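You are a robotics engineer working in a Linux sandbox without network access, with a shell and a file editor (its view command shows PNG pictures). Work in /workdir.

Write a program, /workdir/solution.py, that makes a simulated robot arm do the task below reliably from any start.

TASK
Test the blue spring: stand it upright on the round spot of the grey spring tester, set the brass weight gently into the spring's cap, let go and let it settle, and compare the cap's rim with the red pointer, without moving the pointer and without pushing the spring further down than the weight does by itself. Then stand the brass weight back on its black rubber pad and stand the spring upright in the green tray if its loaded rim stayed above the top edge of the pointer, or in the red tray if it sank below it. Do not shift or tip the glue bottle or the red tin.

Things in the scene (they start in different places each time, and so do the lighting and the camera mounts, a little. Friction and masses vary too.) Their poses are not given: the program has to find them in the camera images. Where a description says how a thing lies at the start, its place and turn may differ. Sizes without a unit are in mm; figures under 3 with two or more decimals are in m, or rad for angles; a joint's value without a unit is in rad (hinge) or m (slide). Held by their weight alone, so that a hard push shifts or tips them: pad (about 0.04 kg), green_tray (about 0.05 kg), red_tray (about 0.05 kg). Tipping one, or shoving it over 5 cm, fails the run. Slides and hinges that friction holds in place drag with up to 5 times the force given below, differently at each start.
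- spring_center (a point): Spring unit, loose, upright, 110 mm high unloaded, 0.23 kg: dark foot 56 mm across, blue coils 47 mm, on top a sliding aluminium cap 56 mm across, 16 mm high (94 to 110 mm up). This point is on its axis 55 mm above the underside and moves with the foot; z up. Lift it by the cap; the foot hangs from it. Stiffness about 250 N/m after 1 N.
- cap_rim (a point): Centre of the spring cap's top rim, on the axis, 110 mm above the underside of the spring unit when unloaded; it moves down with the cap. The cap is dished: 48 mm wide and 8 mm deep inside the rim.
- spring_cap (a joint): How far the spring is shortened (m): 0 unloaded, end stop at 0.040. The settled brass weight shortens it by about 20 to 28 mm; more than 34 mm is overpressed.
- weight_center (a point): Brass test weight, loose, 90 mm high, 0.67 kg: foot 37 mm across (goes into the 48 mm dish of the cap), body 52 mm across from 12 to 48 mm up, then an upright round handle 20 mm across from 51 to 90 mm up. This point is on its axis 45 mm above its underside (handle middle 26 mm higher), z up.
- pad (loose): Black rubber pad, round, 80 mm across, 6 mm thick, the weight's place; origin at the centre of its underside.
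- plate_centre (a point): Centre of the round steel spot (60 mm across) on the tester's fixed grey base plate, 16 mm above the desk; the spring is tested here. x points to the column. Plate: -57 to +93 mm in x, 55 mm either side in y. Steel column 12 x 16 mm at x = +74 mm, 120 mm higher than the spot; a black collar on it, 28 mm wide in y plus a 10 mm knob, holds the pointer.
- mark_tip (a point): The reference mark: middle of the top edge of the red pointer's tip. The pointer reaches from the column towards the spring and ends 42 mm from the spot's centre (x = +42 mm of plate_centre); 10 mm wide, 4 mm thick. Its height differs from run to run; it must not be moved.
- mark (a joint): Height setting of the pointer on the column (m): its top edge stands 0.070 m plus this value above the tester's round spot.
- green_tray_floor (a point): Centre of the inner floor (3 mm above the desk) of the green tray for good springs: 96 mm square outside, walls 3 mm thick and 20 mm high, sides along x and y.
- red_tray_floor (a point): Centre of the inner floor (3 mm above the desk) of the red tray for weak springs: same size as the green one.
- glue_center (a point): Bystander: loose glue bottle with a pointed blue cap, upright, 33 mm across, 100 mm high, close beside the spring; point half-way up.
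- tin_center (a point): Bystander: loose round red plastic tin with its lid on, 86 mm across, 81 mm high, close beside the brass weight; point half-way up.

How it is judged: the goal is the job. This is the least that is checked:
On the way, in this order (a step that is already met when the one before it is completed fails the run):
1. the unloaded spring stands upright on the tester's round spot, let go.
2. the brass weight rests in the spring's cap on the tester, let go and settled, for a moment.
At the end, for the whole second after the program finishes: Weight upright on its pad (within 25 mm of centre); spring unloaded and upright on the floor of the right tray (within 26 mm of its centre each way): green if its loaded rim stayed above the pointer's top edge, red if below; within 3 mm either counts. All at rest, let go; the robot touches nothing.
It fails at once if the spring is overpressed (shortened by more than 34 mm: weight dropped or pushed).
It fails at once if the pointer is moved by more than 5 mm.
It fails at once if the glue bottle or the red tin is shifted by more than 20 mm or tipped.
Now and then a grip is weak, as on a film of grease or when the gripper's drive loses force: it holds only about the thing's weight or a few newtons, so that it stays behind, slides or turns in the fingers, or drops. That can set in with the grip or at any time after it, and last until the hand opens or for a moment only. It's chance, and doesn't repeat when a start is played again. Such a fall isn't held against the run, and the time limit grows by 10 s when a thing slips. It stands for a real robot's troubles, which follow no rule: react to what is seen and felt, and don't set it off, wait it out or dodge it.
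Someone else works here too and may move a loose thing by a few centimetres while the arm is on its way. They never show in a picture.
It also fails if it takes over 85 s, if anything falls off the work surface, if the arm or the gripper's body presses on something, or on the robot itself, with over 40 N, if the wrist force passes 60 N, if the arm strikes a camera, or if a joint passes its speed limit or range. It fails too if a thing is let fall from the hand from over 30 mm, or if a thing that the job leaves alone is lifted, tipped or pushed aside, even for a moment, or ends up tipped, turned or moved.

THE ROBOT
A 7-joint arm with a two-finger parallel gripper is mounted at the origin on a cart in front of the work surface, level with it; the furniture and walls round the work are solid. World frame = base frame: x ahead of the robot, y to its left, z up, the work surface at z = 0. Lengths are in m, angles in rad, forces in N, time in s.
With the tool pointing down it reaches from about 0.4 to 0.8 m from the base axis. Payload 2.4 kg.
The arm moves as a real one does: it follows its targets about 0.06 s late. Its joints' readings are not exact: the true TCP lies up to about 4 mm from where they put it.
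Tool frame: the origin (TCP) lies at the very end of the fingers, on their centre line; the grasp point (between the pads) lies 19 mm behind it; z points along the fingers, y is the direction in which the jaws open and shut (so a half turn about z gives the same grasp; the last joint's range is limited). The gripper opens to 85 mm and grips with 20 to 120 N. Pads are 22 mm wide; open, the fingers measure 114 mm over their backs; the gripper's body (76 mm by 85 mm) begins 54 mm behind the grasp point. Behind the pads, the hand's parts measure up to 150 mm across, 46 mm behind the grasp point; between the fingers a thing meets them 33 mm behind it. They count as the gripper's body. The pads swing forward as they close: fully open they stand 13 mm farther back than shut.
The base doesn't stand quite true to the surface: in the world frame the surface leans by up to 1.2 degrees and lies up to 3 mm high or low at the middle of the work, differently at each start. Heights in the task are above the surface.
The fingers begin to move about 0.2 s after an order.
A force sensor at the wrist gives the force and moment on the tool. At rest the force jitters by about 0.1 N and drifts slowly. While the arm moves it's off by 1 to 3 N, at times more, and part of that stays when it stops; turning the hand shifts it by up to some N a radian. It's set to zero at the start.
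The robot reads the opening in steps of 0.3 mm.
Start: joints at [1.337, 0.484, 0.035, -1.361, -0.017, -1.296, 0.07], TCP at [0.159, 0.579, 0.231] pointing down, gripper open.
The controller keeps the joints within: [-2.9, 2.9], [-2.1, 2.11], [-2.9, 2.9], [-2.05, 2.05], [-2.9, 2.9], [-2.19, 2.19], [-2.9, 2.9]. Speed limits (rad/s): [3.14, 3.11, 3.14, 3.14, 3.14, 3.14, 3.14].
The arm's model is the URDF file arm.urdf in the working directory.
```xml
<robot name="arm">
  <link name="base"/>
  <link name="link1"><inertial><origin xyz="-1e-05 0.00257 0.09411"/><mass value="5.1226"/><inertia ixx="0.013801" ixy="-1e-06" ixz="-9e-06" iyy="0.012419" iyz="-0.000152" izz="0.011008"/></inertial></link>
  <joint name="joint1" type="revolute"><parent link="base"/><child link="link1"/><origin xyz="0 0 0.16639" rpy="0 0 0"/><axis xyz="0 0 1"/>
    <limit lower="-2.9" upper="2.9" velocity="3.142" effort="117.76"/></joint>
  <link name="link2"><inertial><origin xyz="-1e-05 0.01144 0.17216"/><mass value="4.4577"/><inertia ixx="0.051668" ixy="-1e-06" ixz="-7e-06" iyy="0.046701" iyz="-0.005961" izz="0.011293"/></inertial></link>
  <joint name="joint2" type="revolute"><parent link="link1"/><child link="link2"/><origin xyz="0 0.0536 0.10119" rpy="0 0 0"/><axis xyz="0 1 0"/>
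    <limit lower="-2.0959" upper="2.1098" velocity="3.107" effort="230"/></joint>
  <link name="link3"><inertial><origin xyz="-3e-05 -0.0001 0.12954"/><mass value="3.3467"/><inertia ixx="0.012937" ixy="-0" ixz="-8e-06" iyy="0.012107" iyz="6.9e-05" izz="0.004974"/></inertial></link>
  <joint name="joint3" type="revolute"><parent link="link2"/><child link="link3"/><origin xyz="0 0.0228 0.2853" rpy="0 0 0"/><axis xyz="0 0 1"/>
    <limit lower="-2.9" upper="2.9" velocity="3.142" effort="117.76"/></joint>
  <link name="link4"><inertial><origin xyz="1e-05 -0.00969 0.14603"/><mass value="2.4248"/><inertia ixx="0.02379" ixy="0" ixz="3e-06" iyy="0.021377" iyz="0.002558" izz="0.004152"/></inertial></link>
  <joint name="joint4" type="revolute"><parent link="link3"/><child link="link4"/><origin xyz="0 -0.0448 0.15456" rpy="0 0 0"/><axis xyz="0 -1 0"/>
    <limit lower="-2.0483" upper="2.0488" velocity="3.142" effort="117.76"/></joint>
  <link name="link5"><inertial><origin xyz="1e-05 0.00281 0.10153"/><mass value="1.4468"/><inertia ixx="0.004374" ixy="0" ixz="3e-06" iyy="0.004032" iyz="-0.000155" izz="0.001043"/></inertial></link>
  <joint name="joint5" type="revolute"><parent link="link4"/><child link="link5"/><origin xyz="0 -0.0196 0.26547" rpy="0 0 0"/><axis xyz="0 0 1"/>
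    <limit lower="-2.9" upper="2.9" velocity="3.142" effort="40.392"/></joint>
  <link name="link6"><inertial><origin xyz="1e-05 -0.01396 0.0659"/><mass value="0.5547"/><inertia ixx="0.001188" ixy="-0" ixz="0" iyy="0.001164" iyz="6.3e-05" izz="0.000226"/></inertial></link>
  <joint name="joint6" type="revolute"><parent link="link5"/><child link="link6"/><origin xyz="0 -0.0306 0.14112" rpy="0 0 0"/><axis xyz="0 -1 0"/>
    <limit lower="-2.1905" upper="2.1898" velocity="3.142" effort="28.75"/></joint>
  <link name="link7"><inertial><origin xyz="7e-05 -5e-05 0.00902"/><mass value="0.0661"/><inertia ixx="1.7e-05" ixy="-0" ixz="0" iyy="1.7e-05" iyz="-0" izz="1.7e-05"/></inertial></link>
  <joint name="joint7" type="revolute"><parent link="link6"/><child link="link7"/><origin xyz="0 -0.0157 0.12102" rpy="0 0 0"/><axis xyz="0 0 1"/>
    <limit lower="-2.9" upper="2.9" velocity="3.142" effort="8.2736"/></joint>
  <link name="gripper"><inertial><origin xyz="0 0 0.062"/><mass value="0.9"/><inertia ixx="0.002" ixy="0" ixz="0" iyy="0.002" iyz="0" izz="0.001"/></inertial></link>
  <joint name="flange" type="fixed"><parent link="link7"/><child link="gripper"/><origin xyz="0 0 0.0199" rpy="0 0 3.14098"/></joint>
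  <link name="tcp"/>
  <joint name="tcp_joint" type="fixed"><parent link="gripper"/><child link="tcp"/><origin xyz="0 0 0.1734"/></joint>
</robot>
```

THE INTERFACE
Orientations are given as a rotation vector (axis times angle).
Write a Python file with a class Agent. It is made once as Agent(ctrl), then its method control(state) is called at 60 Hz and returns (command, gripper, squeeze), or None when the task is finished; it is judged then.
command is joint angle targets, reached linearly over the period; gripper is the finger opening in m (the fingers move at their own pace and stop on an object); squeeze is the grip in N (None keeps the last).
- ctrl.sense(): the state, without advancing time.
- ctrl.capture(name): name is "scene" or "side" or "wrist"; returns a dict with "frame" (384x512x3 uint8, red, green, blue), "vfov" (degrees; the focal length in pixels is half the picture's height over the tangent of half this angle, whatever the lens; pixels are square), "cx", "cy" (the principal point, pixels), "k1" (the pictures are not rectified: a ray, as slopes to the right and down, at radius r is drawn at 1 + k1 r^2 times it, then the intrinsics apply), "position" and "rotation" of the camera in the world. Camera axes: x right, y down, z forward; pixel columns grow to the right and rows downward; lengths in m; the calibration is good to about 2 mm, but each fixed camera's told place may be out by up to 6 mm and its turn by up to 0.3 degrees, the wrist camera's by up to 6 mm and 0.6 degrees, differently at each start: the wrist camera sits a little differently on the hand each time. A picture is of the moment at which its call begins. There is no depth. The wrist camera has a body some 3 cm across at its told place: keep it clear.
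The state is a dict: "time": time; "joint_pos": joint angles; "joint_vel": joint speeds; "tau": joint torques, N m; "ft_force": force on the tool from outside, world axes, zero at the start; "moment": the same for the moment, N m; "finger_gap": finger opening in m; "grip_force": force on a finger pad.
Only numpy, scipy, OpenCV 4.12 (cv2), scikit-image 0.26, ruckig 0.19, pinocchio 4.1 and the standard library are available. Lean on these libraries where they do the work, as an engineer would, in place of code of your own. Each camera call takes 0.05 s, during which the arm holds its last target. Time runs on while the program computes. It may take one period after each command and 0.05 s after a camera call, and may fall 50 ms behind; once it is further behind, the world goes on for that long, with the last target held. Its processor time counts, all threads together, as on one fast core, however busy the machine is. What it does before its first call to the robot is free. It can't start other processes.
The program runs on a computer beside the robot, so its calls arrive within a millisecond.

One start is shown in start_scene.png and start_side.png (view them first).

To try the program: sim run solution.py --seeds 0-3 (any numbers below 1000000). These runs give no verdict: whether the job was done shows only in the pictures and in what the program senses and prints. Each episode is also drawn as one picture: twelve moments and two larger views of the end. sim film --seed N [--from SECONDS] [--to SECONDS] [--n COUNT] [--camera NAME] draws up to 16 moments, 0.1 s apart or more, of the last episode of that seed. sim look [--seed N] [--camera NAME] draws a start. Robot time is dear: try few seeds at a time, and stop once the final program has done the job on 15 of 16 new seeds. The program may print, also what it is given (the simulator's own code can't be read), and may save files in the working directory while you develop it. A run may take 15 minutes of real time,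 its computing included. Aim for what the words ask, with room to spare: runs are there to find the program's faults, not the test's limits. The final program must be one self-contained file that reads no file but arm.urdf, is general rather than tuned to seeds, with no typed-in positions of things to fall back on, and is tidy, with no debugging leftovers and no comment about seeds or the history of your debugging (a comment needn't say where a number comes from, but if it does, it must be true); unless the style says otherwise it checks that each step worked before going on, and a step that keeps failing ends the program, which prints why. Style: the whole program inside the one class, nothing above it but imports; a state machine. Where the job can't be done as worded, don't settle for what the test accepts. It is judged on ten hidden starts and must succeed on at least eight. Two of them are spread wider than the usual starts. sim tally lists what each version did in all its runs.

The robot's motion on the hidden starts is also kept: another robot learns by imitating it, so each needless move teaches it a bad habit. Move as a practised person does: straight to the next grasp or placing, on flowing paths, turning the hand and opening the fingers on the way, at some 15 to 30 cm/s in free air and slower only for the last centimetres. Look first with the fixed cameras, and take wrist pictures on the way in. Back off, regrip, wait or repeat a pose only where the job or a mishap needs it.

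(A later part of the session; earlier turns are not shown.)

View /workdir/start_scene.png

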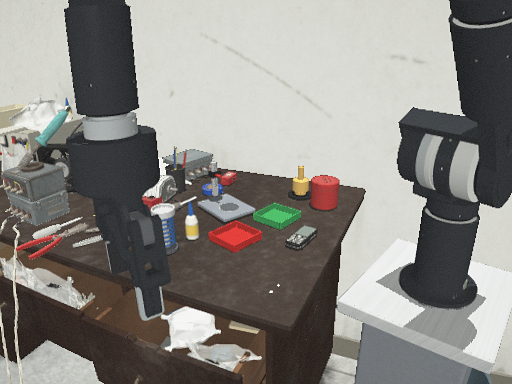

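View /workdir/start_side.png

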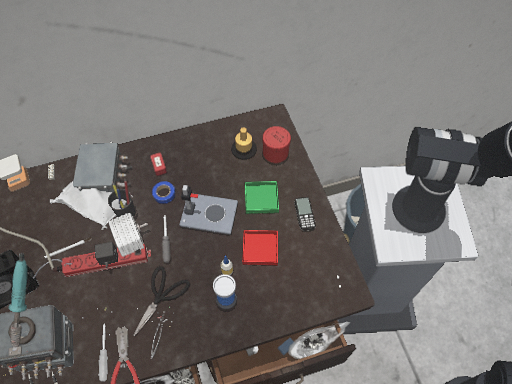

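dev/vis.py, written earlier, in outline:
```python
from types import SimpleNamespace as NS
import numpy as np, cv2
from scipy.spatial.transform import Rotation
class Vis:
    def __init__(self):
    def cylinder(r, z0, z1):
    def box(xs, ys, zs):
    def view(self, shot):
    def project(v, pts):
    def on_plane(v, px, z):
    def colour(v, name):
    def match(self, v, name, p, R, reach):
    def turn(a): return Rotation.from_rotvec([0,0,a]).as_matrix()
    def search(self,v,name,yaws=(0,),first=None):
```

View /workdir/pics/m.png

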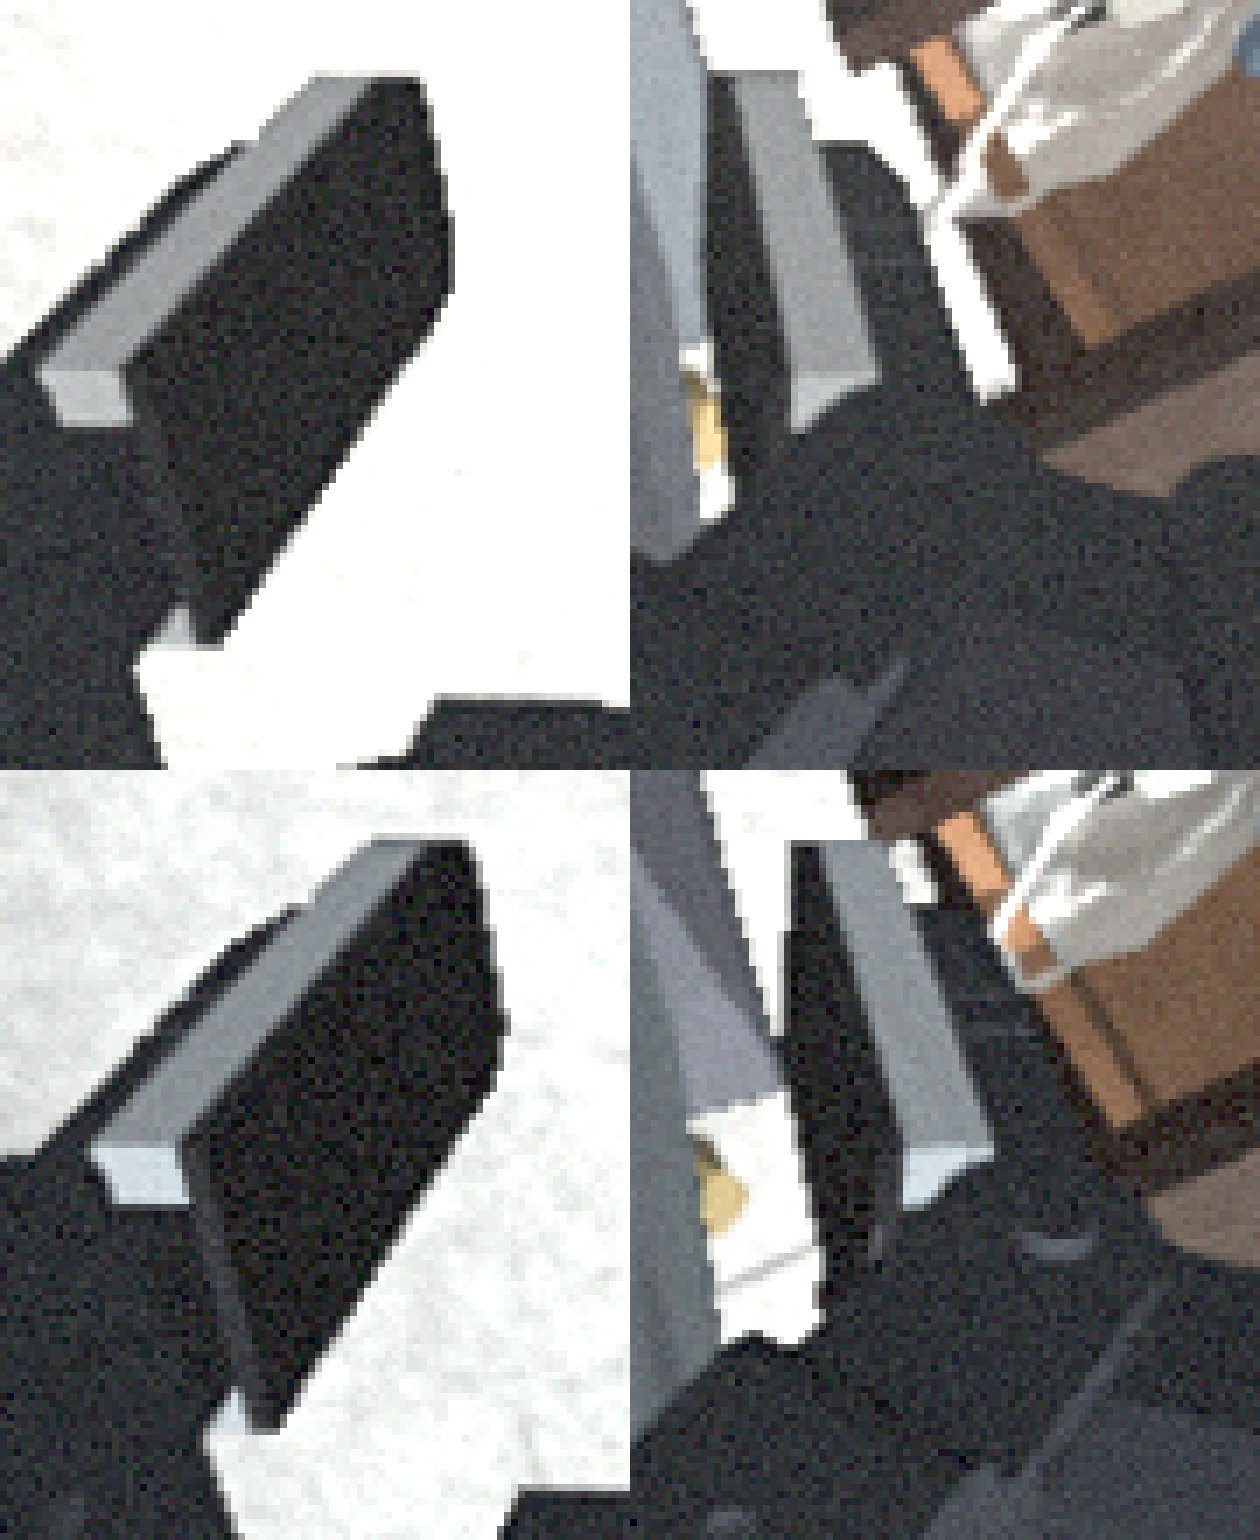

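```bash
cd /workdir; cat > dev/fit.py <<'E'
import sys; sys.path.insert(0,'/workdir/dev')
from vis import *
MIX=dict(red=(1,-.5,-.5),green=(-.5,1,-.5),blue=(-1,0,1),brass=(.5,.5,-1),light=(.33,.33,.33),dull=(-.33,-.33,-.33),black=(-.33,-.33,-.33))
class Fit(Vis):
    def outline(self,v,parts,p,R):
        X=[];N=[];M=[];hulls=[]
        for pts,c in parts:
            P=pts@R.T+p; a=self.project(v,P).astype(np.float32)
            i=cv2.convexHull(a,returnPoints=False)[:,0]; i=np.r_[i,i[0]]
            d=np.diff(a[i],axis=0); L=np.hypot(*d.T)+1e-9; s=np.r_[0,np.cumsum(L)]
            n=int(np.clip(s[-1]/1.5,12,120)); t=(np.arange(n)+.5)*s[-1]/n
            k=np.searchsorted(s,t)-1; u=((t-s[k])/L[k])[:,None]
            X.append(P[i[k]]*(1-u)+P[i[k+1]]*u); N.append(np.c_[d[k,1],-d[k,0]]/L[k,None]); M.append(np.tile(MIX[c],(n,1)))
        return np.vstack(X),np.vstack(N),np.vstack(M)
    def fit(self,v,parts,p,R,sig,widths=(5,3,2),thr=12):
        p0=p.copy(); rot=np.zeros(3); prior=np.diag(1/np.asarray(sig,float)**2)
        for w in widths:
            X,N,M=self.outline(v,parts,p,R); px=self.project(v,X)
            t=np.arange(-w-1.5,w+1.6,.5); g=(px[:,None]+t[:,None]*N[:,None]).astype(np.float32)
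            prof=np.einsum('ijk,ik->ij',cv2.remap(v.rgb,g[...,0],g[...,1],cv2.INTER_LINEAR,borderMode=cv2.BORDER_REPLICATE),M)
            drop=prof[:,:-4]-prof[:,4:]; t=t[2:-2]
            k=np.argmax(drop[:,1:-1]*np.exp(-.3*(t[1:-1]/w)**2),1)+1; r=np.arange(len(k))
            a,b,c=drop[r,k-1],drop[r,k],drop[r,k+1]
            off=t[k]+.25*np.clip((a-c)/np.minimum(a-2*b+c,-1e-6),-1,1)
            ok=(b>thr)&(px>1).all(1)&(px<[510,382]).all(1)
            moves=np.concatenate([np.broadcast_to(np.eye(3)[:,None],(3,len(X),3)),np.cross(np.eye(3)[:,None],X-p)])
            J=(((self.project(v,X+1e-4*moves)-px)*N).sum(-1)/1e-4).T
            x=np.zeros(6); x0=np.r_[p-p0,rot]
            for s in (w,w/2,w/3,w/4):
                W=ok/(1+((off-J@x)/s)**2)**2
                H=J.T@(J*W[:,None])
                x=np.linalg.solve(H+prior,J.T@(W*off)-prior@x0)
            p=p+x[:3]; rot+=x[3:]; R=Rotation.from_rotvec(x[3:]).as_matrix()@R
        res=off-J@x; good=ok&(abs(res)<.8)
        return NS(p=p,R=R,H=H,support=good.mean(),rms=np.sqrt((res[good]**2).mean()) if good.any() else 9,px=px+off[:,None]*N,good=good,ok=ok)
if __name__=='__main__':
    import pickle,pinocchio as pin
    np.set_printoptions(precision=2,suppress=True)
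    m=pin.buildModelFromUrdf('arm.urdf');da=m.createData();f=m.getFrameId('tcp')
    F=Fit(); out=[];t=[]
    for i in range(12):
        d=pickle.load(open(f'data/s{i}.pkl','rb')); v=F.view(d['wrist'])
        pin.framesForwardKinematics(m,da,d['state']['joint_pos']);T=da.oMf[f]
        h=d['state']['finger_gap']/2
        parts=[(F.box((-.011,.011),(s*h,s*(h+.0035)),(-.0555,-.018)),'black') for s in (-1,1)]
        F.shapes['f']=parts; v.maps['black']=np.clip((70-v.rgb.mean(2))/35,0,1).astype(np.float32)
        sc,p=F.match(v,'f',T.translation,T.rotation,.012)
        r=F.fit(v,parts,p,T.rotation,[.005]*3+[.005]*3)
        e=T.rotation.T@(r.p-T.translation)*1e3; out.append(e)
        print(round(sc,2),T.rotation.T@(p-T.translation)*1e3,e,np.degrees(Rotation.from_matrix(T.rotation.T@r.R).as_rotvec()),round(r.support,2),round(r.rms,2))
        img=cv2.resize(d['wrist']['frame'][:,:,::-1],None,fx=3,fy=3); F.draw(img,v,'f',r.p,r.R,3); t.append(img[720:1050,220:1000])
    print(np.mean(out,0),np.std(out,0))
    cv2.imwrite('pics/m.png',np.vstack([np.hstack(t[i:i+2]) for i in (0,2,4,6)]))
E
python dev/fit.py
```

View /workdir/pics/m.png

```text
0.57 [-8.33  1.46  0.01] [-7.18  0.55  3.27] [-0.    0.03  0.05] 0.35 0.27
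0.54 [-4.09 -4.1   0.01] [-4.83 -4.5   3.  ] [ 0.12 -0.02 -0.21] 0.4 0.3
0.53 [-8.32 -0.    0.01] [-8.5  -0.93  4.91] [-0.12 -0.02  0.  ] 0.28 0.19
0.56 [-4.1  -1.69  0.  ] [-3.42 -1.4   3.44] [-0.   -0.02  0.01] 0.35 0.19
0.51 [-1.16 -1.37  0.  ] [-2.09 -1.8   0.66] [-0.08 -0.01  0.07] 0.3 0.3
0.56 [ 1.16 -0.07 -0.  ] [ 0.44 -0.29 -0.87] [-0.02 -0.01  0.01] 0.28 0.27
0.59 [-4.71  0.76  0.01] [-3.96  0.33  1.43] [-0.04 -0.01  0.02] 0.34 0.25
0.56 [-3.5  -2.69  0.  ] [-4.28 -3.23  4.37] [-0.21 -0.04  0.06] 0.34 0.28
0.54 [-3.5  -2.69  0.  ] [-3.77 -2.62  3.19] [-0.13 -0.05  0.04] 0.39 0.32
0.5 [-5.9   0.83  0.01] [-3.93  0.88  0.3 ] [-0.11  0.03  0.06] 0.26 0.26
0.52 [-6.48 -3.99  0.01] [-7.86 -5.45  2.96] [-0.04  0.02  0.  ] 0.26 0.26
0.49 [-7.11  0.41  0.01] [-9.03 -0.08 -0.29] [-0.16 -0.01  0.03] 0.29 0.28
[-4.87 -1.55  2.2 ] [2.68 1.96 1.81]
```

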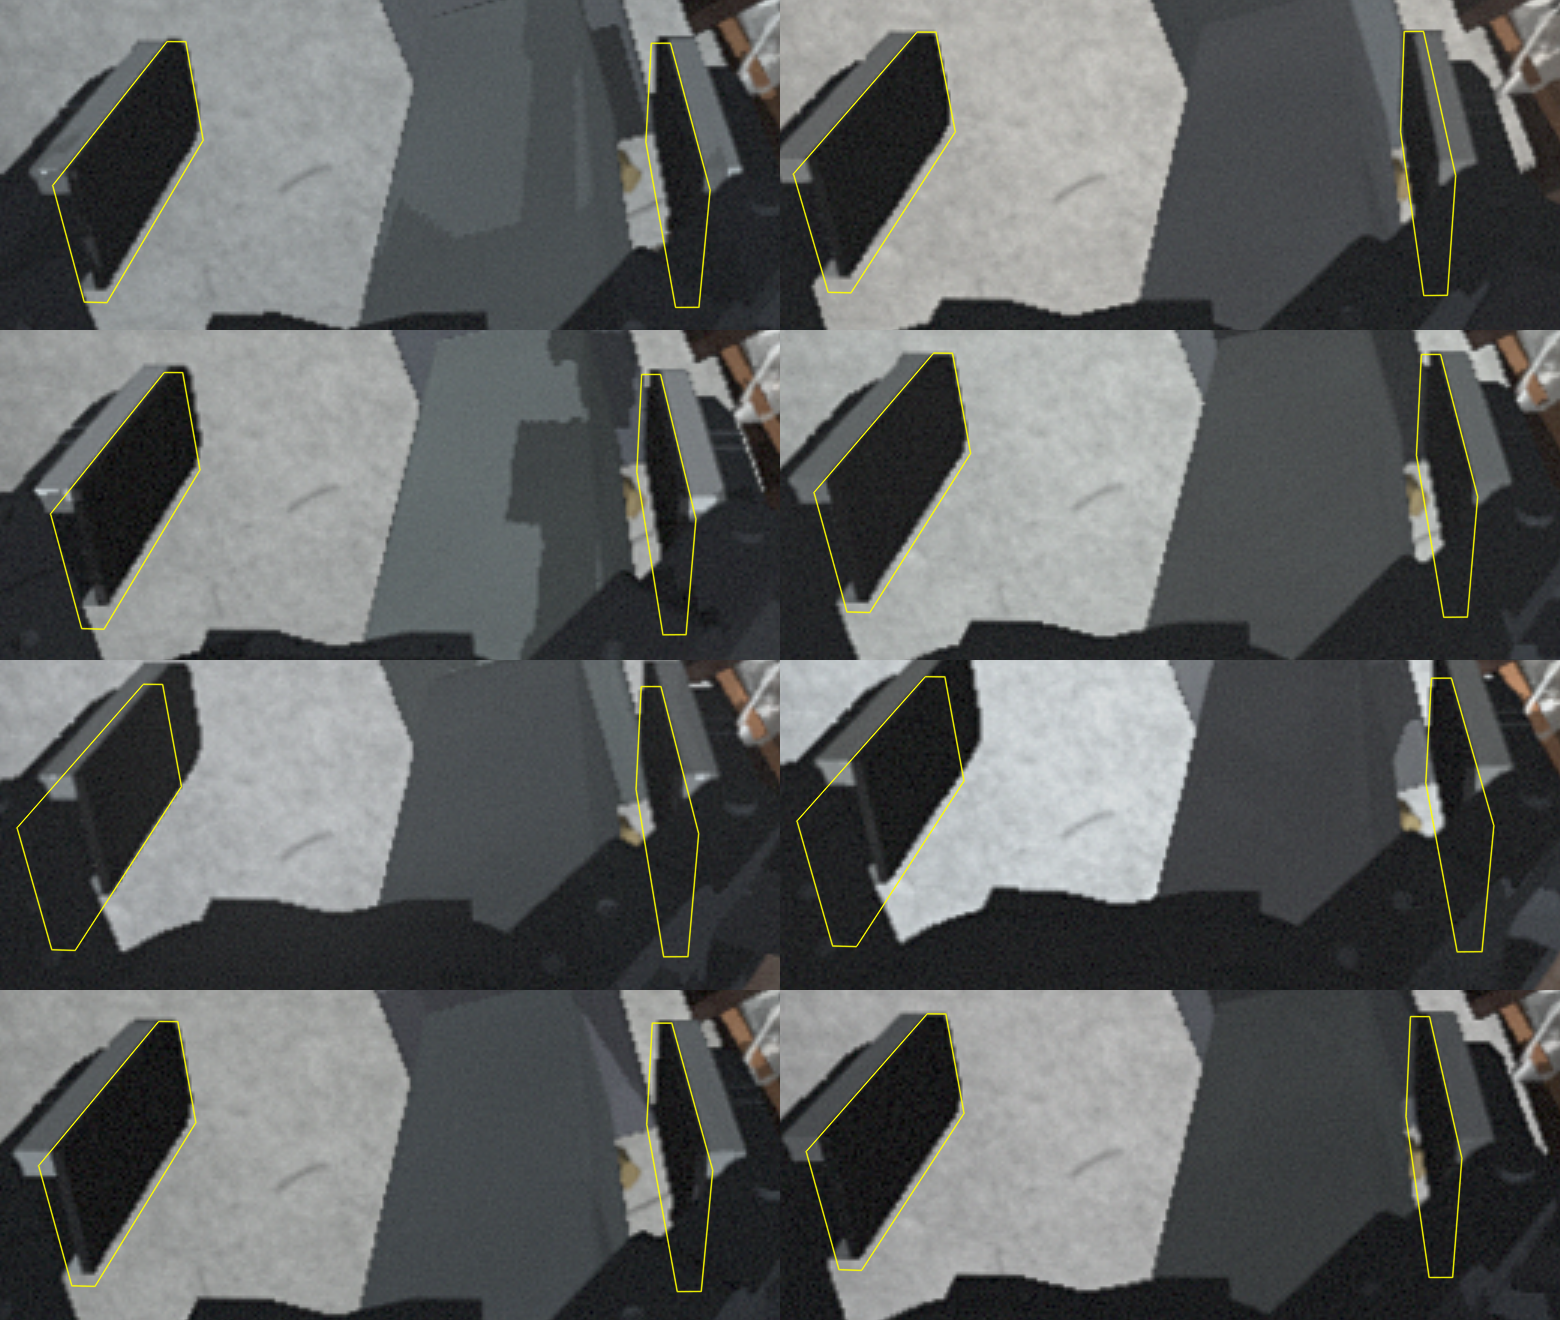

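```bash
cd /workdir; cat > dev/pad.py <<'E'
import sys; sys.path.insert(0,'/workdir/dev')
from fit import *
import pickle,pinocchio as pin
np.set_printoptions(precision=2,suppress=True)
m=pin.buildModelFromUrdf('arm.urdf');da=m.createData();f=m.getFrameId('tcp')
F=Fit(); D=[pickle.load(open(f'data/s{i}.pkl','rb')) for i in range(12)]
G=[np.clip(d['wrist']['frame'].astype(np.float32).mean(2),0,110) for d in D]
res=[]
for s,(x0,x1,y0,y1) in ((-1,(85,140,245,335)),(1,(283,305,245,300))):
    T=G[1][y0:y1,x0:x1]; sh=[]
    for g in G:
        r=cv2.matchTemplate(g[y0-18:y1+18,x0-18:x1+18],T,cv2.TM_CCOEFF_NORMED); sh.append(np.array(cv2.minMaxLoc(r)[3])-18)
    sh=np.array(sh,float); print(sh.T,sh.mean(0))
    mean=np.mean([cv2.warpAffine(d['wrist']['frame'].astype(np.float32),np.float32([[1,0,-(a-sh.mean(0))[0]],[0,1,-(a-sh.mean(0))[1]]]),(512,384)) for d,a in zip(D,sh)],0)
    d=D[1]; v=F.view(d['wrist']); pin.framesForwardKinematics(m,da,d['state']['joint_pos']);T=da.oMf[f]
    x,z=np.meshgrid(np.arange(-.03,.03,.0001),np.arange(-.07,0,.0001))
    P=np.stack([x,np.full_like(x,s*.0427),z],-1)@T.rotation.T+T.translation
    g=F.project(v,P).astype(np.float32); o=np.clip(cv2.remap(mean,g[...,0],g[...,1],cv2.INTER_LINEAR)*1.8,0,255).astype(np.uint8)
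    o[::100]=(0,0,255);o[:,::100]=(0,0,255); res.append(o)
    res.append(cv2.resize(np.clip(mean[245:345,x0-15:x0+55]*1.8,0,255).astype(np.uint8),None,fx=7,fy=7))
cv2.imwrite('pics/m.png',np.hstack(res))
E
python dev/pad.py
```

View /workdir/pics/m.png

```text
[[ 10.   0.  11.   6.  11.  11.   8.   4.   3.  11.   4.  14.]
 [  4.   0.   1.  -3. -10. -15.   0.  -3.  -2.  -3.  -1.   1.]] [ 7.75 -2.58]
[[ 14.   0.   9.  10.   7.  11.  15.   5.   4.  15.  -1.  11.]
 [  5.   0.   2.  -3. -11. -14.   2.  -3.  -1.  -2.  -3.   2.]] [ 8.33 -2.17]
```

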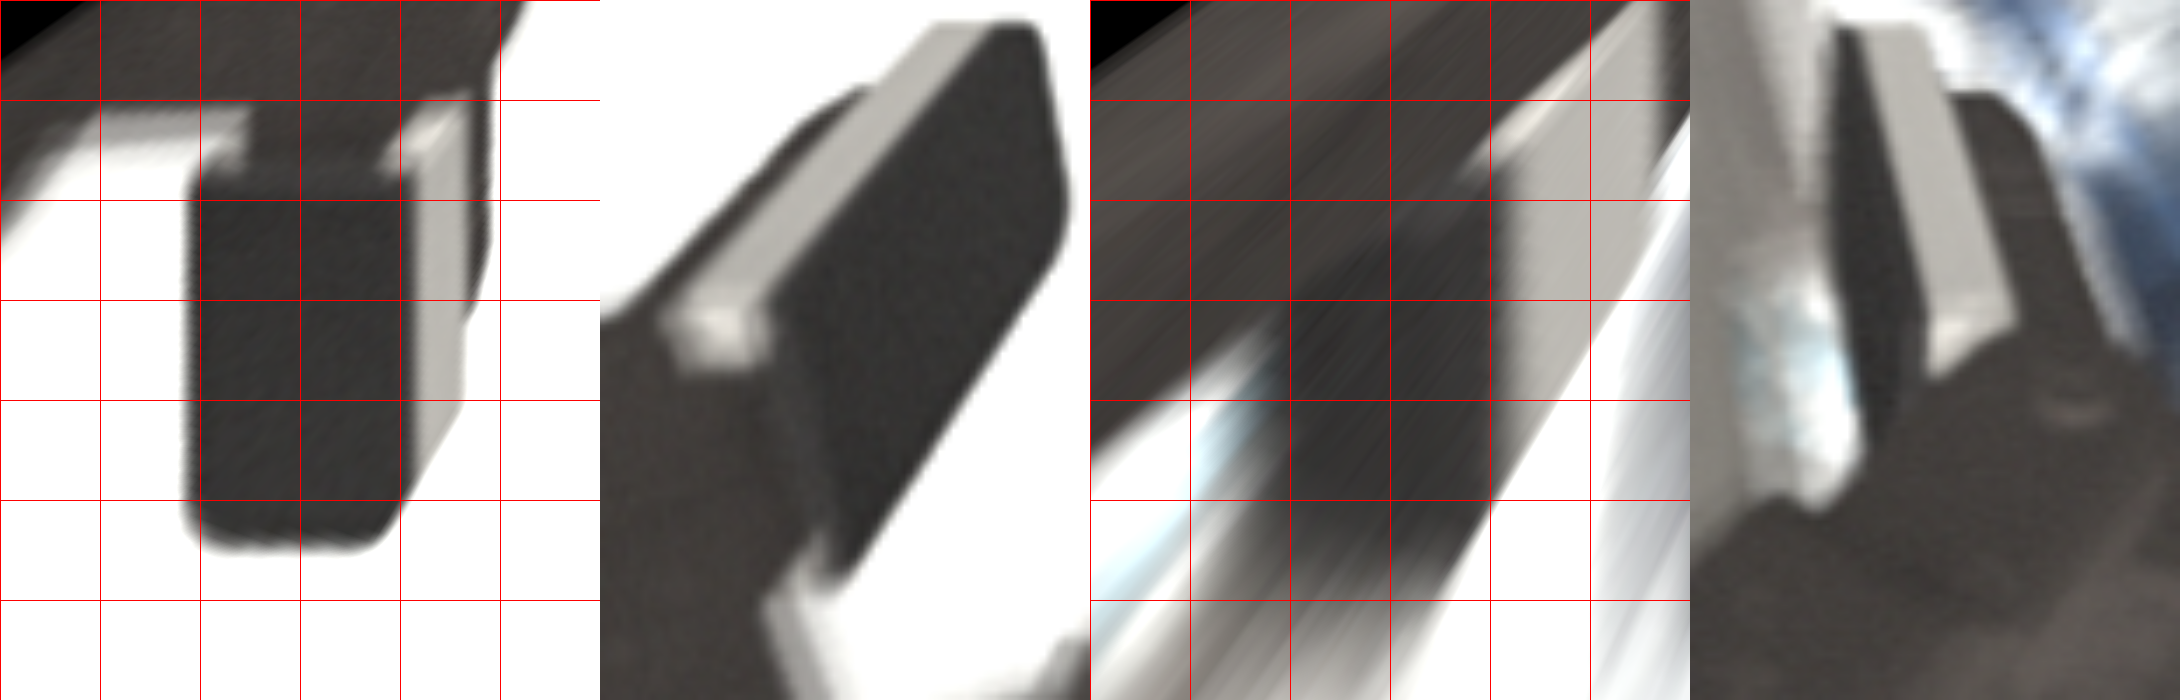

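```bash
cd /workdir; python - <<'E'
s=open('dev/fit.py').read()
s=s.replace("parts=[(F.box((-.011,.011),(s*h,s*(h+.0035)),(-.0555,-.018)),'black') for s in (-1,1)]",
"parts=[(np.vstack([F.box((-w,w),(s*h,s*(h+.0012)),z) for w,z in ((.011,(-.0515,-.0175)),(.0102,(-.0153,)),(.008,(-.0143,)))]),'black') for s in (-1,1)]")
s=s.replace("F.shapes['f']=parts; v.maps['black']=np.clip((70-v.rgb.mean(2))/35,0,1).astype(np.float32)","F.shapes['f']=parts; F.shapes['g']=parts[:1]; v.maps['black']=np.clip((130-v.rgb.mean(2))/100,0,1).astype(np.float32)")
s=s.replace("F.match(v,'f',T.translation,T.rotation,.012)","F.match(v,'g',T.translation,T.rotation,.012)").replace("[.005]*3+[.005]*3)","[.005]*3+[.005]*3,(6,4,2,2))")
open('dev/fit.py','w').write(s)
E
python dev/fit.py
```

View /workdir/pics/m.png

```text
0.77 [-5.65  0.13  0.01] [-3.29  1.41 -1.87] [ 0.26  0.   -0.02] 0.75 0.24
0.81 [-3.19 -5.36  0.01] [-2.55 -4.51 -0.76] [ 0.12 -0.02 -0.  ] 0.75 0.23
0.76 [-3.74  0.44  0.  ] [-4.51  0.31  1.2 ] [-0.16 -0.04  0.17] 0.77 0.26
0.79 [-1.26 -1.81  0.  ] [ 0.34 -0.29 -2.23] [ 0.14 -0.03  0.06] 0.74 0.24
0.69 [ 3.7   1.67 -0.  ] [ 0.5  -0.41  5.  ] [ 0.09 -0.   -0.09] 0.74 0.22
0.74 [ 6.72  2.16 -0.01] [4.   0.9  3.33] [-0.02 -0.    0.15] 0.73 0.23
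0.81 [-3.14 -1.06  0.01] [-0.19  1.3  -4.  ] [ 0.14 -0.04  0.  ] 0.75 0.26
0.8 [-0.66 -2.77  0.  ] [-0.46 -2.14 -1.01] [-0.03 -0.06 -0.1 ] 0.74 0.24
0.81 [-1.29 -3.41  0.  ] [-1.39 -2.68 -0.69] [-0.08 -0.08  0.15] 0.74 0.24
0.68 [-1.23  0.86  0.  ] [-0.12  1.9  -0.98] [-0.02  0.05  0.  ] 0.75 0.25
0.77 [-1.91 -2.99  0.  ] [-3.9  -4.26  2.96] [ 0.18  0.04 -0.02] 0.75 0.21
0.72 [-3.72  2.05  0.  ] [-4.98  1.18  2.39] [-0.27 -0.06  0.04] 0.76 0.23
[-1.38 -0.61  0.28] [2.47 2.16 2.56]
```

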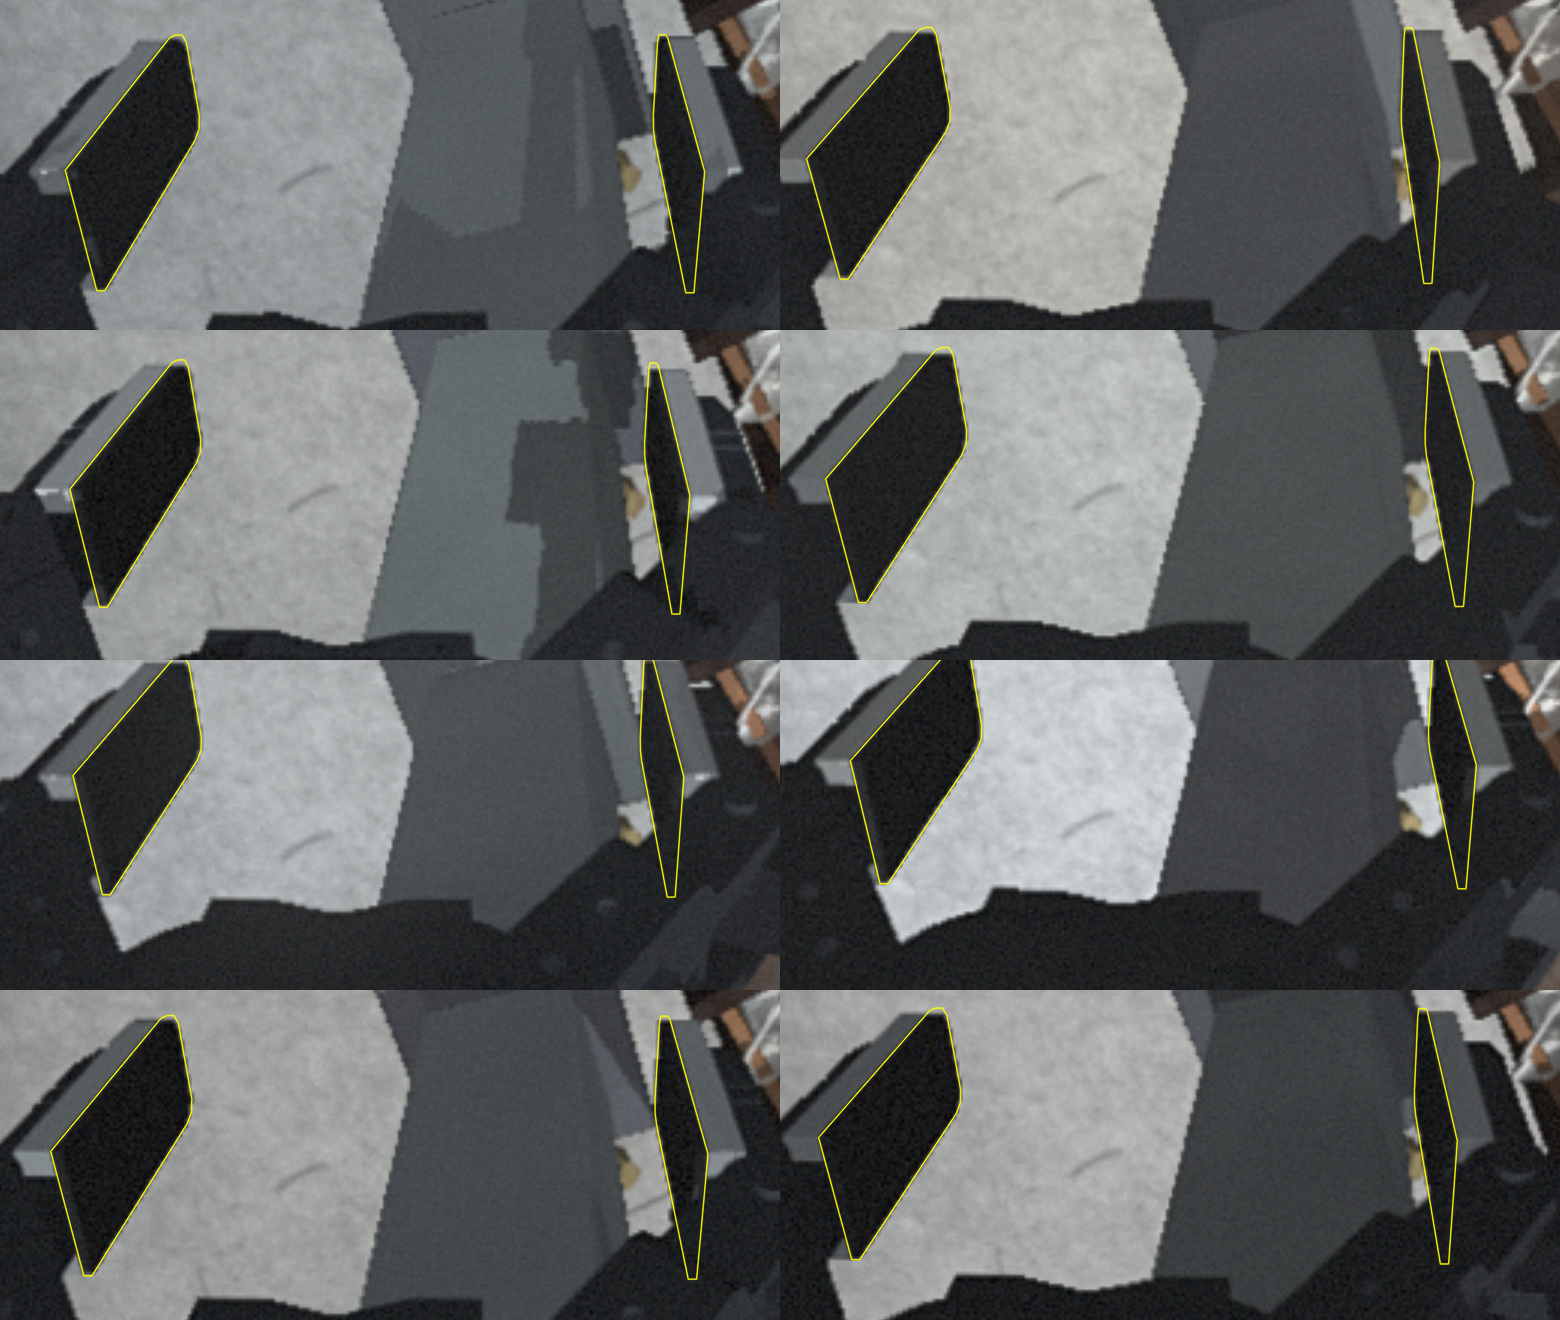

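```bash
cd /workdir; cat > dev/proto.py <<'E'
import sys; sys.path.insert(0,'/workdir/dev')
from fit import *
import pickle,time,pinocchio as pin, ruckig
class Agent(Fit):
    def __init__(s,ctrl):
        super().__init__(); cv2.setNumThreads(1); s.c=ctrl
        s.m=pin.buildModelFromUrdf('arm.urdf');s.d=s.m.createData();s.f=s.m.getFrameId('tcp')
        s.ax=[]
        for n,a,j in ((3,[1,1,4],[6,6,25]),(1,[1],[8])):
            i=ruckig.InputParameter(n); i.max_acceleration=a; i.max_jerk=j; i.synchronization=ruckig.Synchronization.Phase
            s.ax.append((ruckig.Ruckig(n,1/60),i,ruckig.OutputParameter(n)))
        s.gap=.085;s.sq=40;s.log=[];s.pics=[];s.tag='';s.g=s.run();s.q=None;s.dc=np.zeros(3)
    def fk(s,q):
        pin.framesForwardKinematics(s.m,s.d,q);return s.d.oMf[s.f].copy()
    def adv(s,n=1):
        for _ in range(n):
          for o,i,u in s.ax: o.update(i,u);u.pass_to_input(i)
    def control(s,st):
        s.st=st
        if s.q is None:
            s.q=st['joint_pos'].copy();T=s.fk(s.q)
            s.ax[0][1].current_position=[*T.translation[:2],np.arctan2(T.rotation[1,0],T.rotation[0,0])];s.ax[1][1].current_position=[T.translation[2]]
            s.H(s.ax[0][1].current_position[:2],s.ax[0][1].current_position[2]);s.Z(T.translation[2])
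        try: next(s.g)
        except StopIteration:
            f='data/p_%d.pkl'%(time.time_ns()%10**9);pickle.dump((s.log,s.pics),open(f,'wb'));print(f);return None
        s.adv()
        x,y,w=s.ax[0][1].current_position;z=s.ax[1][1].current_position[0];R=s.turn(w)@np.diag([1.,-1,-1])
        for _ in range(2):
            T=s.fk(s.q);e=np.r_[[x,y,z]-T.translation,pin.log3(R@T.rotation.T)]
            J=pin.computeFrameJacobian(s.m,s.d,s.q,s.f,pin.LOCAL_WORLD_ALIGNED);P=np.linalg.pinv(J)
            n=np.zeros(7);n[2]=-.01*s.q[2];s.q=s.q+P@e+n-P@J@n
        s.log.append(dict(st,tag=s.tag,cmd=np.array([x,y,z,w]),tcp=s.fk(st['joint_pos']).translation.copy(),gap=s.gap))
        return s.q,s.gap,s.sq
    def H(s,xy,w,v=.28):
        i=s.ax[0][1];d=np.array(xy)-i.current_position[:2];k=max(abs(d).max()/(np.linalg.norm(d)+1e-9),.7)
        i.target_position=[*xy,w];i.max_velocity=[v*k,v*k,1.3]
    def Z(s,z,v=.22): s.ax[1][1].target_position=[z];s.ax[1][1].max_velocity=[v]
    def rem(s): i=s.ax[0][1];return np.linalg.norm(np.subtract(i.target_position,i.current_position)[:2])
    def zr(s): i=s.ax[1][1];return abs(i.target_position[0]-i.current_position[0])
    def wait(s,t):
        for _ in range(int(t*60)): yield
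    def done(s):
        while s.rem()>1e-4 or s.zr()>1e-4: yield
    def pic(s,n='wrist',tag=''):
        st=s.c.sense();c=s.c.capture(n);s.pics.append(dict(c,name=n,tag=s.tag+' '+tag,st=st));v=s.view(c)
        if n=='wrist': v.T=s.fk(st['joint_pos']);v.p=v.p-v.T.rotation@s.dc
        return v
    def go(s,xy,w,z,ds=(.15,.08,.02),mode=0):
        s.H(xy,w);s.Z(z)
        for d in ds:
            while s.rem()>d: yield
            if mode==2: s.adv(1); yield
            s.pic(tag='m%d'%mode)
            if mode: s.adv(3 if mode==1 else 2)
            yield
        yield from s.done(); yield from s.wait(.2)
    def loc(s,v,n,p,parts=None,R=np.eye(3),sz=.003):
        sc,p1=s.match(v,n,p,R,.05); sc,p1=s.match(v,n,p1,R,.01)
        r=s.fit(v,parts or s.shapes[n],p1,R,[.005,.005,sz,1e-4,1e-4,1e-4]);print(s.tag,n,round(sc,2),p,p1,r.p,round(r.support,2));return r.p
    def down(s,z,f=4,v=.02):
        s.Z(z,v);f0=s.st['ft_force'][2]
        while s.zr()>1e-4 and s.st['ft_force'][2]-f0<f: yield
        i=s.ax[1][1];s.Z(i.current_position[0]);i.current_velocity=[0];i.current_acceleration=[0];print(s.tag,'stop',i.current_position[0],z)
    def run(s):
        np.set_printoptions(precision=4,suppress=True)
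        v=s.pic('side');ty=np.radians(np.arange(-40,45,10));O={}
        for n,y,f in (('spring',(0,),None),('weight',(0,),None),('green tray',ty,None),('tester',np.radians(np.arange(-60,60,4)),'spot')): _,O[n],yaw=s.search(v,n,y,f)[0]
        G=s.match(v,'glue',O['spring'],np.eye(3),.13)[1]-O['spring']
        v=s.pic();h=.0427;T=v.T
        parts=[(np.vstack([s.box((-w,w),(k*h,k*(h+.0012)),z) for w,z in ((.011,(-.0515,-.0205)),(.0095,(-.0165,)),(.006,(-.0143,)))]),'black') for k in (-1,1)]
        s.shapes['g']=parts[:1];v.maps['black']=np.clip((130-v.rgb.mean(2))/100,0,1).astype(np.float32)
        r=s.fit(v,parts,s.match(v,'g',T.translation,T.rotation,.012)[1],T.rotation,[.005]*6,(6,4,2,2));s.dc=T.rotation.T@(r.p-T.translation);print('dc',s.dc)
        w=(np.arctan2(G[1],G[0])+np.pi/2)%np.pi-np.pi/2; wt=yaw+(np.sign(w) or 1)*1.0
        cap=[(s.cylinder(.028,.11,.11),'light')]
        s.tag='to spring';p=O['spring'];yield from s.go(p[:2],w,.16,mode=0)
        s.pic('scene');p=s.loc(s.pic(),'spring',p,cap);zs=p[2];s.H(p[:2],w);s.Z(zs+.125);yield from s.done();yield from s.wait(.1)
        p=s.loc(s.pic(),'spring',p,cap);s.H(p[:2],w);s.Z(zs+.082,.1);yield from s.done()
        s.tag='close spring';s.pic();s.gap=.04;yield from s.wait(1);s.pic();s.tag='lift spring';s.Z(.21);yield from s.done();yield from s.wait(.3)
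        s.tag='to tester';t=O['tester'];yield from s.go(t[:2]+np.array([0,.07*np.sign(p[1])]),wt,.21,(.08,),mode=1)
        t=s.loc(s.pic(),'tester',t,[(s.cylinder(.03,.016,.016),'dull')],s.turn(yaw));s.pic('scene')
        yield from s.go(t[:2],wt,.21,());s.pic();s.Z(t[2]+.113);yield from s.done();yield from s.wait(.3);s.pic();s.tag='set spring';yield from s.down(t[2]+.088);zt=s.ax[1][1].current_position[0]-.082
        yield from s.wait(.3);s.gap=.085;yield from s.wait(.7);s.pic();s.tag='to weight';s.Z(.17);yield from s.done();s.pic();s.gap=.06
        p=O['weight'];yield from s.go(p[:2],0,.15,mode=2);p[2]+=.006
        p=s.loc(s.pic(),'weight',p);zw=p[2];s.H(p[:2],0);s.Z(zw+.105);yield from s.done();yield from s.wait(.1)
        p=s.loc(s.pic(),'weight',p);s.H(p[:2],0);s.Z(zw+.056,.1);yield from s.done()
        s.tag='close weight';s.pic();s.gap=.0;s.sq=60;yield from s.wait(1);s.pic();s.tag='lift weight';s.Z(.215);yield from s.done();yield from s.wait(.3)
        s.tag='to cap';yield from s.go(t[:2],wt,.215,(.12,.06),mode=0);s.pic();s.pic('scene');s.Z(zt+.102+.056+.006,.1);yield from s.done();yield from s.wait(.5);s.pic()
        s.tag='set weight';yield from s.down(zt+.102+.056-.020,9);yield from s.wait(.8);s.pic();s.tag='release'
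        for g in np.linspace(.012,.026,90): s.gap=g;yield
        s.gap=.06;yield from s.wait(1.);s.pic();s.pic('scene');s.pic('side')
        s.tag='regrip';s.Z(zt+.102+.056-.024);yield from s.done();s.gap=0;yield from s.wait(1);s.tag='lift2';s.Z(.215);yield from s.done()
        s.tag='to pad';yield from s.go(p[:2],0,.215,mode=2);s.Z(zw+.1);yield from s.done();s.pic();s.Z(zw+.068);yield from s.done();yield from s.wait(.2);s.tag='set pad';yield from s.down(zw+.046,7)
        yield from s.wait(.3);s.gap=.085;yield from s.wait(.5);s.tag='to spring2';s.Z(.17);yield from s.done();yield from s.go(t[:2],wt,.17);s.pic();s.Z(zt+.082,.1);yield from s.done()
        s.gap=.04;s.sq=40;yield from s.wait(1);s.tag='lift3';s.Z(.16);yield from s.done();s.tag='to tray';p=O['green tray'];yield from s.go(p[:2],0,.14)
        p=s.loc(s.pic(),'green tray',p);yield from s.go(p[:2],0,.12,());s.tag='set tray';yield from s.down(.07);s.gap=.085;yield from s.wait(.7);s.pic();s.Z(.16);yield from s.done();s.pic()
E
sim run dev/proto.py --seeds 0-2
```

```text
seed 0: ran (44.12 s)
  peaks (forces smoothed over 0.04 s; joint_speed as a share of its limit): {'wrist_N': 13.09, 'joint_speed': 0.47}
  printed:
    dc [-0.0033  0.0014 -0.0017]
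    to spring spring 0.9 [0.5526 0.3247 0.    ] [0.5509 0.3244 0.    ] [0.5524 0.3236 0.0021] 0.92
    to spring spring 0.88 [0.5524 0.3236 0.0021] [0.5515 0.3242 0.0021] [0.5524 0.3234 0.0024] 0.92
    to tester tester 0.51 [ 0.5823 -0.0632  0.    ] [ 0.5792 -0.0725  0.    ] [ 0.578  -0.0698  0.0003] 0.39
    set spring stop 0.09195571389565764 0.08828904722899103
    to weight weight 0.93 [ 0.5257 -0.2697  0.006 ] [ 0.5303 -0.2707  0.006 ] [ 0.5284 -0.2702  0.0012] 0.61
    to weight weight 0.95 [ 0.5284 -0.2702  0.0012] [ 0.5284 -0.2702  0.0012] [ 0.5278 -0.2705  0.    ] 0.55
    set weight stop 0.14800509661170705 0.14795571389565765
    set pad stop 0.05358188149027314 0.047248548156939824
    to tray green tray 0.61 [0.4644 0.1093 0.    ] [0.4655 0.1071 0.    ] [0.4659 0.1073 0.0013] 0.65
    set tray stop 0.07766666666666672 0.07
    data/p_356093788.pkl
seed 1: ran (46.72 s, 0.07 s of it while the program computed)
  peaks (forces smoothed over 0.04 s; joint_speed as a share of its limit): {'wrist_N': 8.77, 'joint_speed': 0.58}
  printed:
    dc [-0.0026 -0.0045 -0.0006]
    to spring spring 0.85 [ 0.6238 -0.2069  0.    ] [ 0.6238 -0.1982  0.    ] [ 0.6246 -0.199  -0.005 ] 0.94
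    to spring spring 0.88 [ 0.6246 -0.199  -0.005 ] [ 0.6238 -0.1997 -0.005 ] [ 0.6246 -0.1992 -0.0054] 0.99
    to tester tester 0.42 [ 0.5576 -0.0925  0.    ] [ 0.525 -0.1    0.   ] [ 0.5203 -0.1024  0.0003] 0.06
    set spring stop 0.09294858737295077 0.08828192070628414
    to weight weight 0.91 [0.5892 0.2171 0.006 ] [0.5882 0.2223 0.006 ] [ 0.5855  0.2235 -0.0015] 0.65
    to weight weight 0.96 [ 0.5855  0.2235 -0.0015] [ 0.5855  0.2235 -0.0015] [ 0.585   0.2234 -0.0025] 0.56
    set weight stop 0.14899797008900018 0.14894858737295077
    set pad stop 0.054537768158441455 0.04453776815844146
    to tray green tray 0.59 [ 0.4037 -0.1658  0.    ] [ 0.4037 -0.1605 -0.    ] [ 0.4029 -0.1598 -0.0003] 0.68
    set tray stop 0.0786666666666667 0.07
    data/p_173708769.pkl
seed 2: ran (48.28 s, 0.09 s of it while the program computed)
  peaks (forces smoothed over 0.04 s; joint_speed as a share of its limit): {'wrist_N': 19.96, 'joint_speed': 0.46}; upsets: ['green_tray was moved 19 mm at 10.9 s']
  printed:
    dc [-0.0045  0.0003  0.0014]
    to spring spring 0.82 [ 0.649  -0.2886  0.    ] [ 0.6382 -0.2963  0.    ] [ 0.6378 -0.2969 -0.0074] 0.9
    to spring spring 0.87 [ 0.6378 -0.2969 -0.0074] [ 0.636  -0.2968 -0.0074] [ 0.6372 -0.2969 -0.0083] 0.88
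    to tester tester 0.62 [ 0.5214 -0.1029  0.    ] [ 0.5121 -0.116   0.    ] [ 0.5119 -0.1185 -0.0005] 0.29
    set spring stop 0.08951126709788015 0.0875112670978802
    to weight weight 0.94 [0.4464 0.2487 0.006 ] [0.436  0.2428 0.006 ] [0.4358 0.243  0.0052] 0.69
    to weight weight 0.87 [0.4358 0.243  0.0052] [0.4358 0.243  0.0052] [0.4358 0.2434 0.0052] 0.68
    set weight stop 0.14556064981392955 0.14551126709788015
    set pad stop 0.057851565464380014 0.051184898797713374
    to tray green tray 0.54 [ 0.3974 -0.1652  0.    ] [ 0.3963 -0.1609  0.    ] [ 0.3929 -0.1599 -0.0027] 0.38
    set tray stop 0.07166666666666673 0.07
    data/p_766069031.pkl
seed 0 drawn, picture: /workdir/pics/film_16_0.png
seed 1 drawn, picture: /workdir/pics/film_16_1.png
seed 2 drawn, picture: /workdir/pics/film_16_2.png
3 run
```

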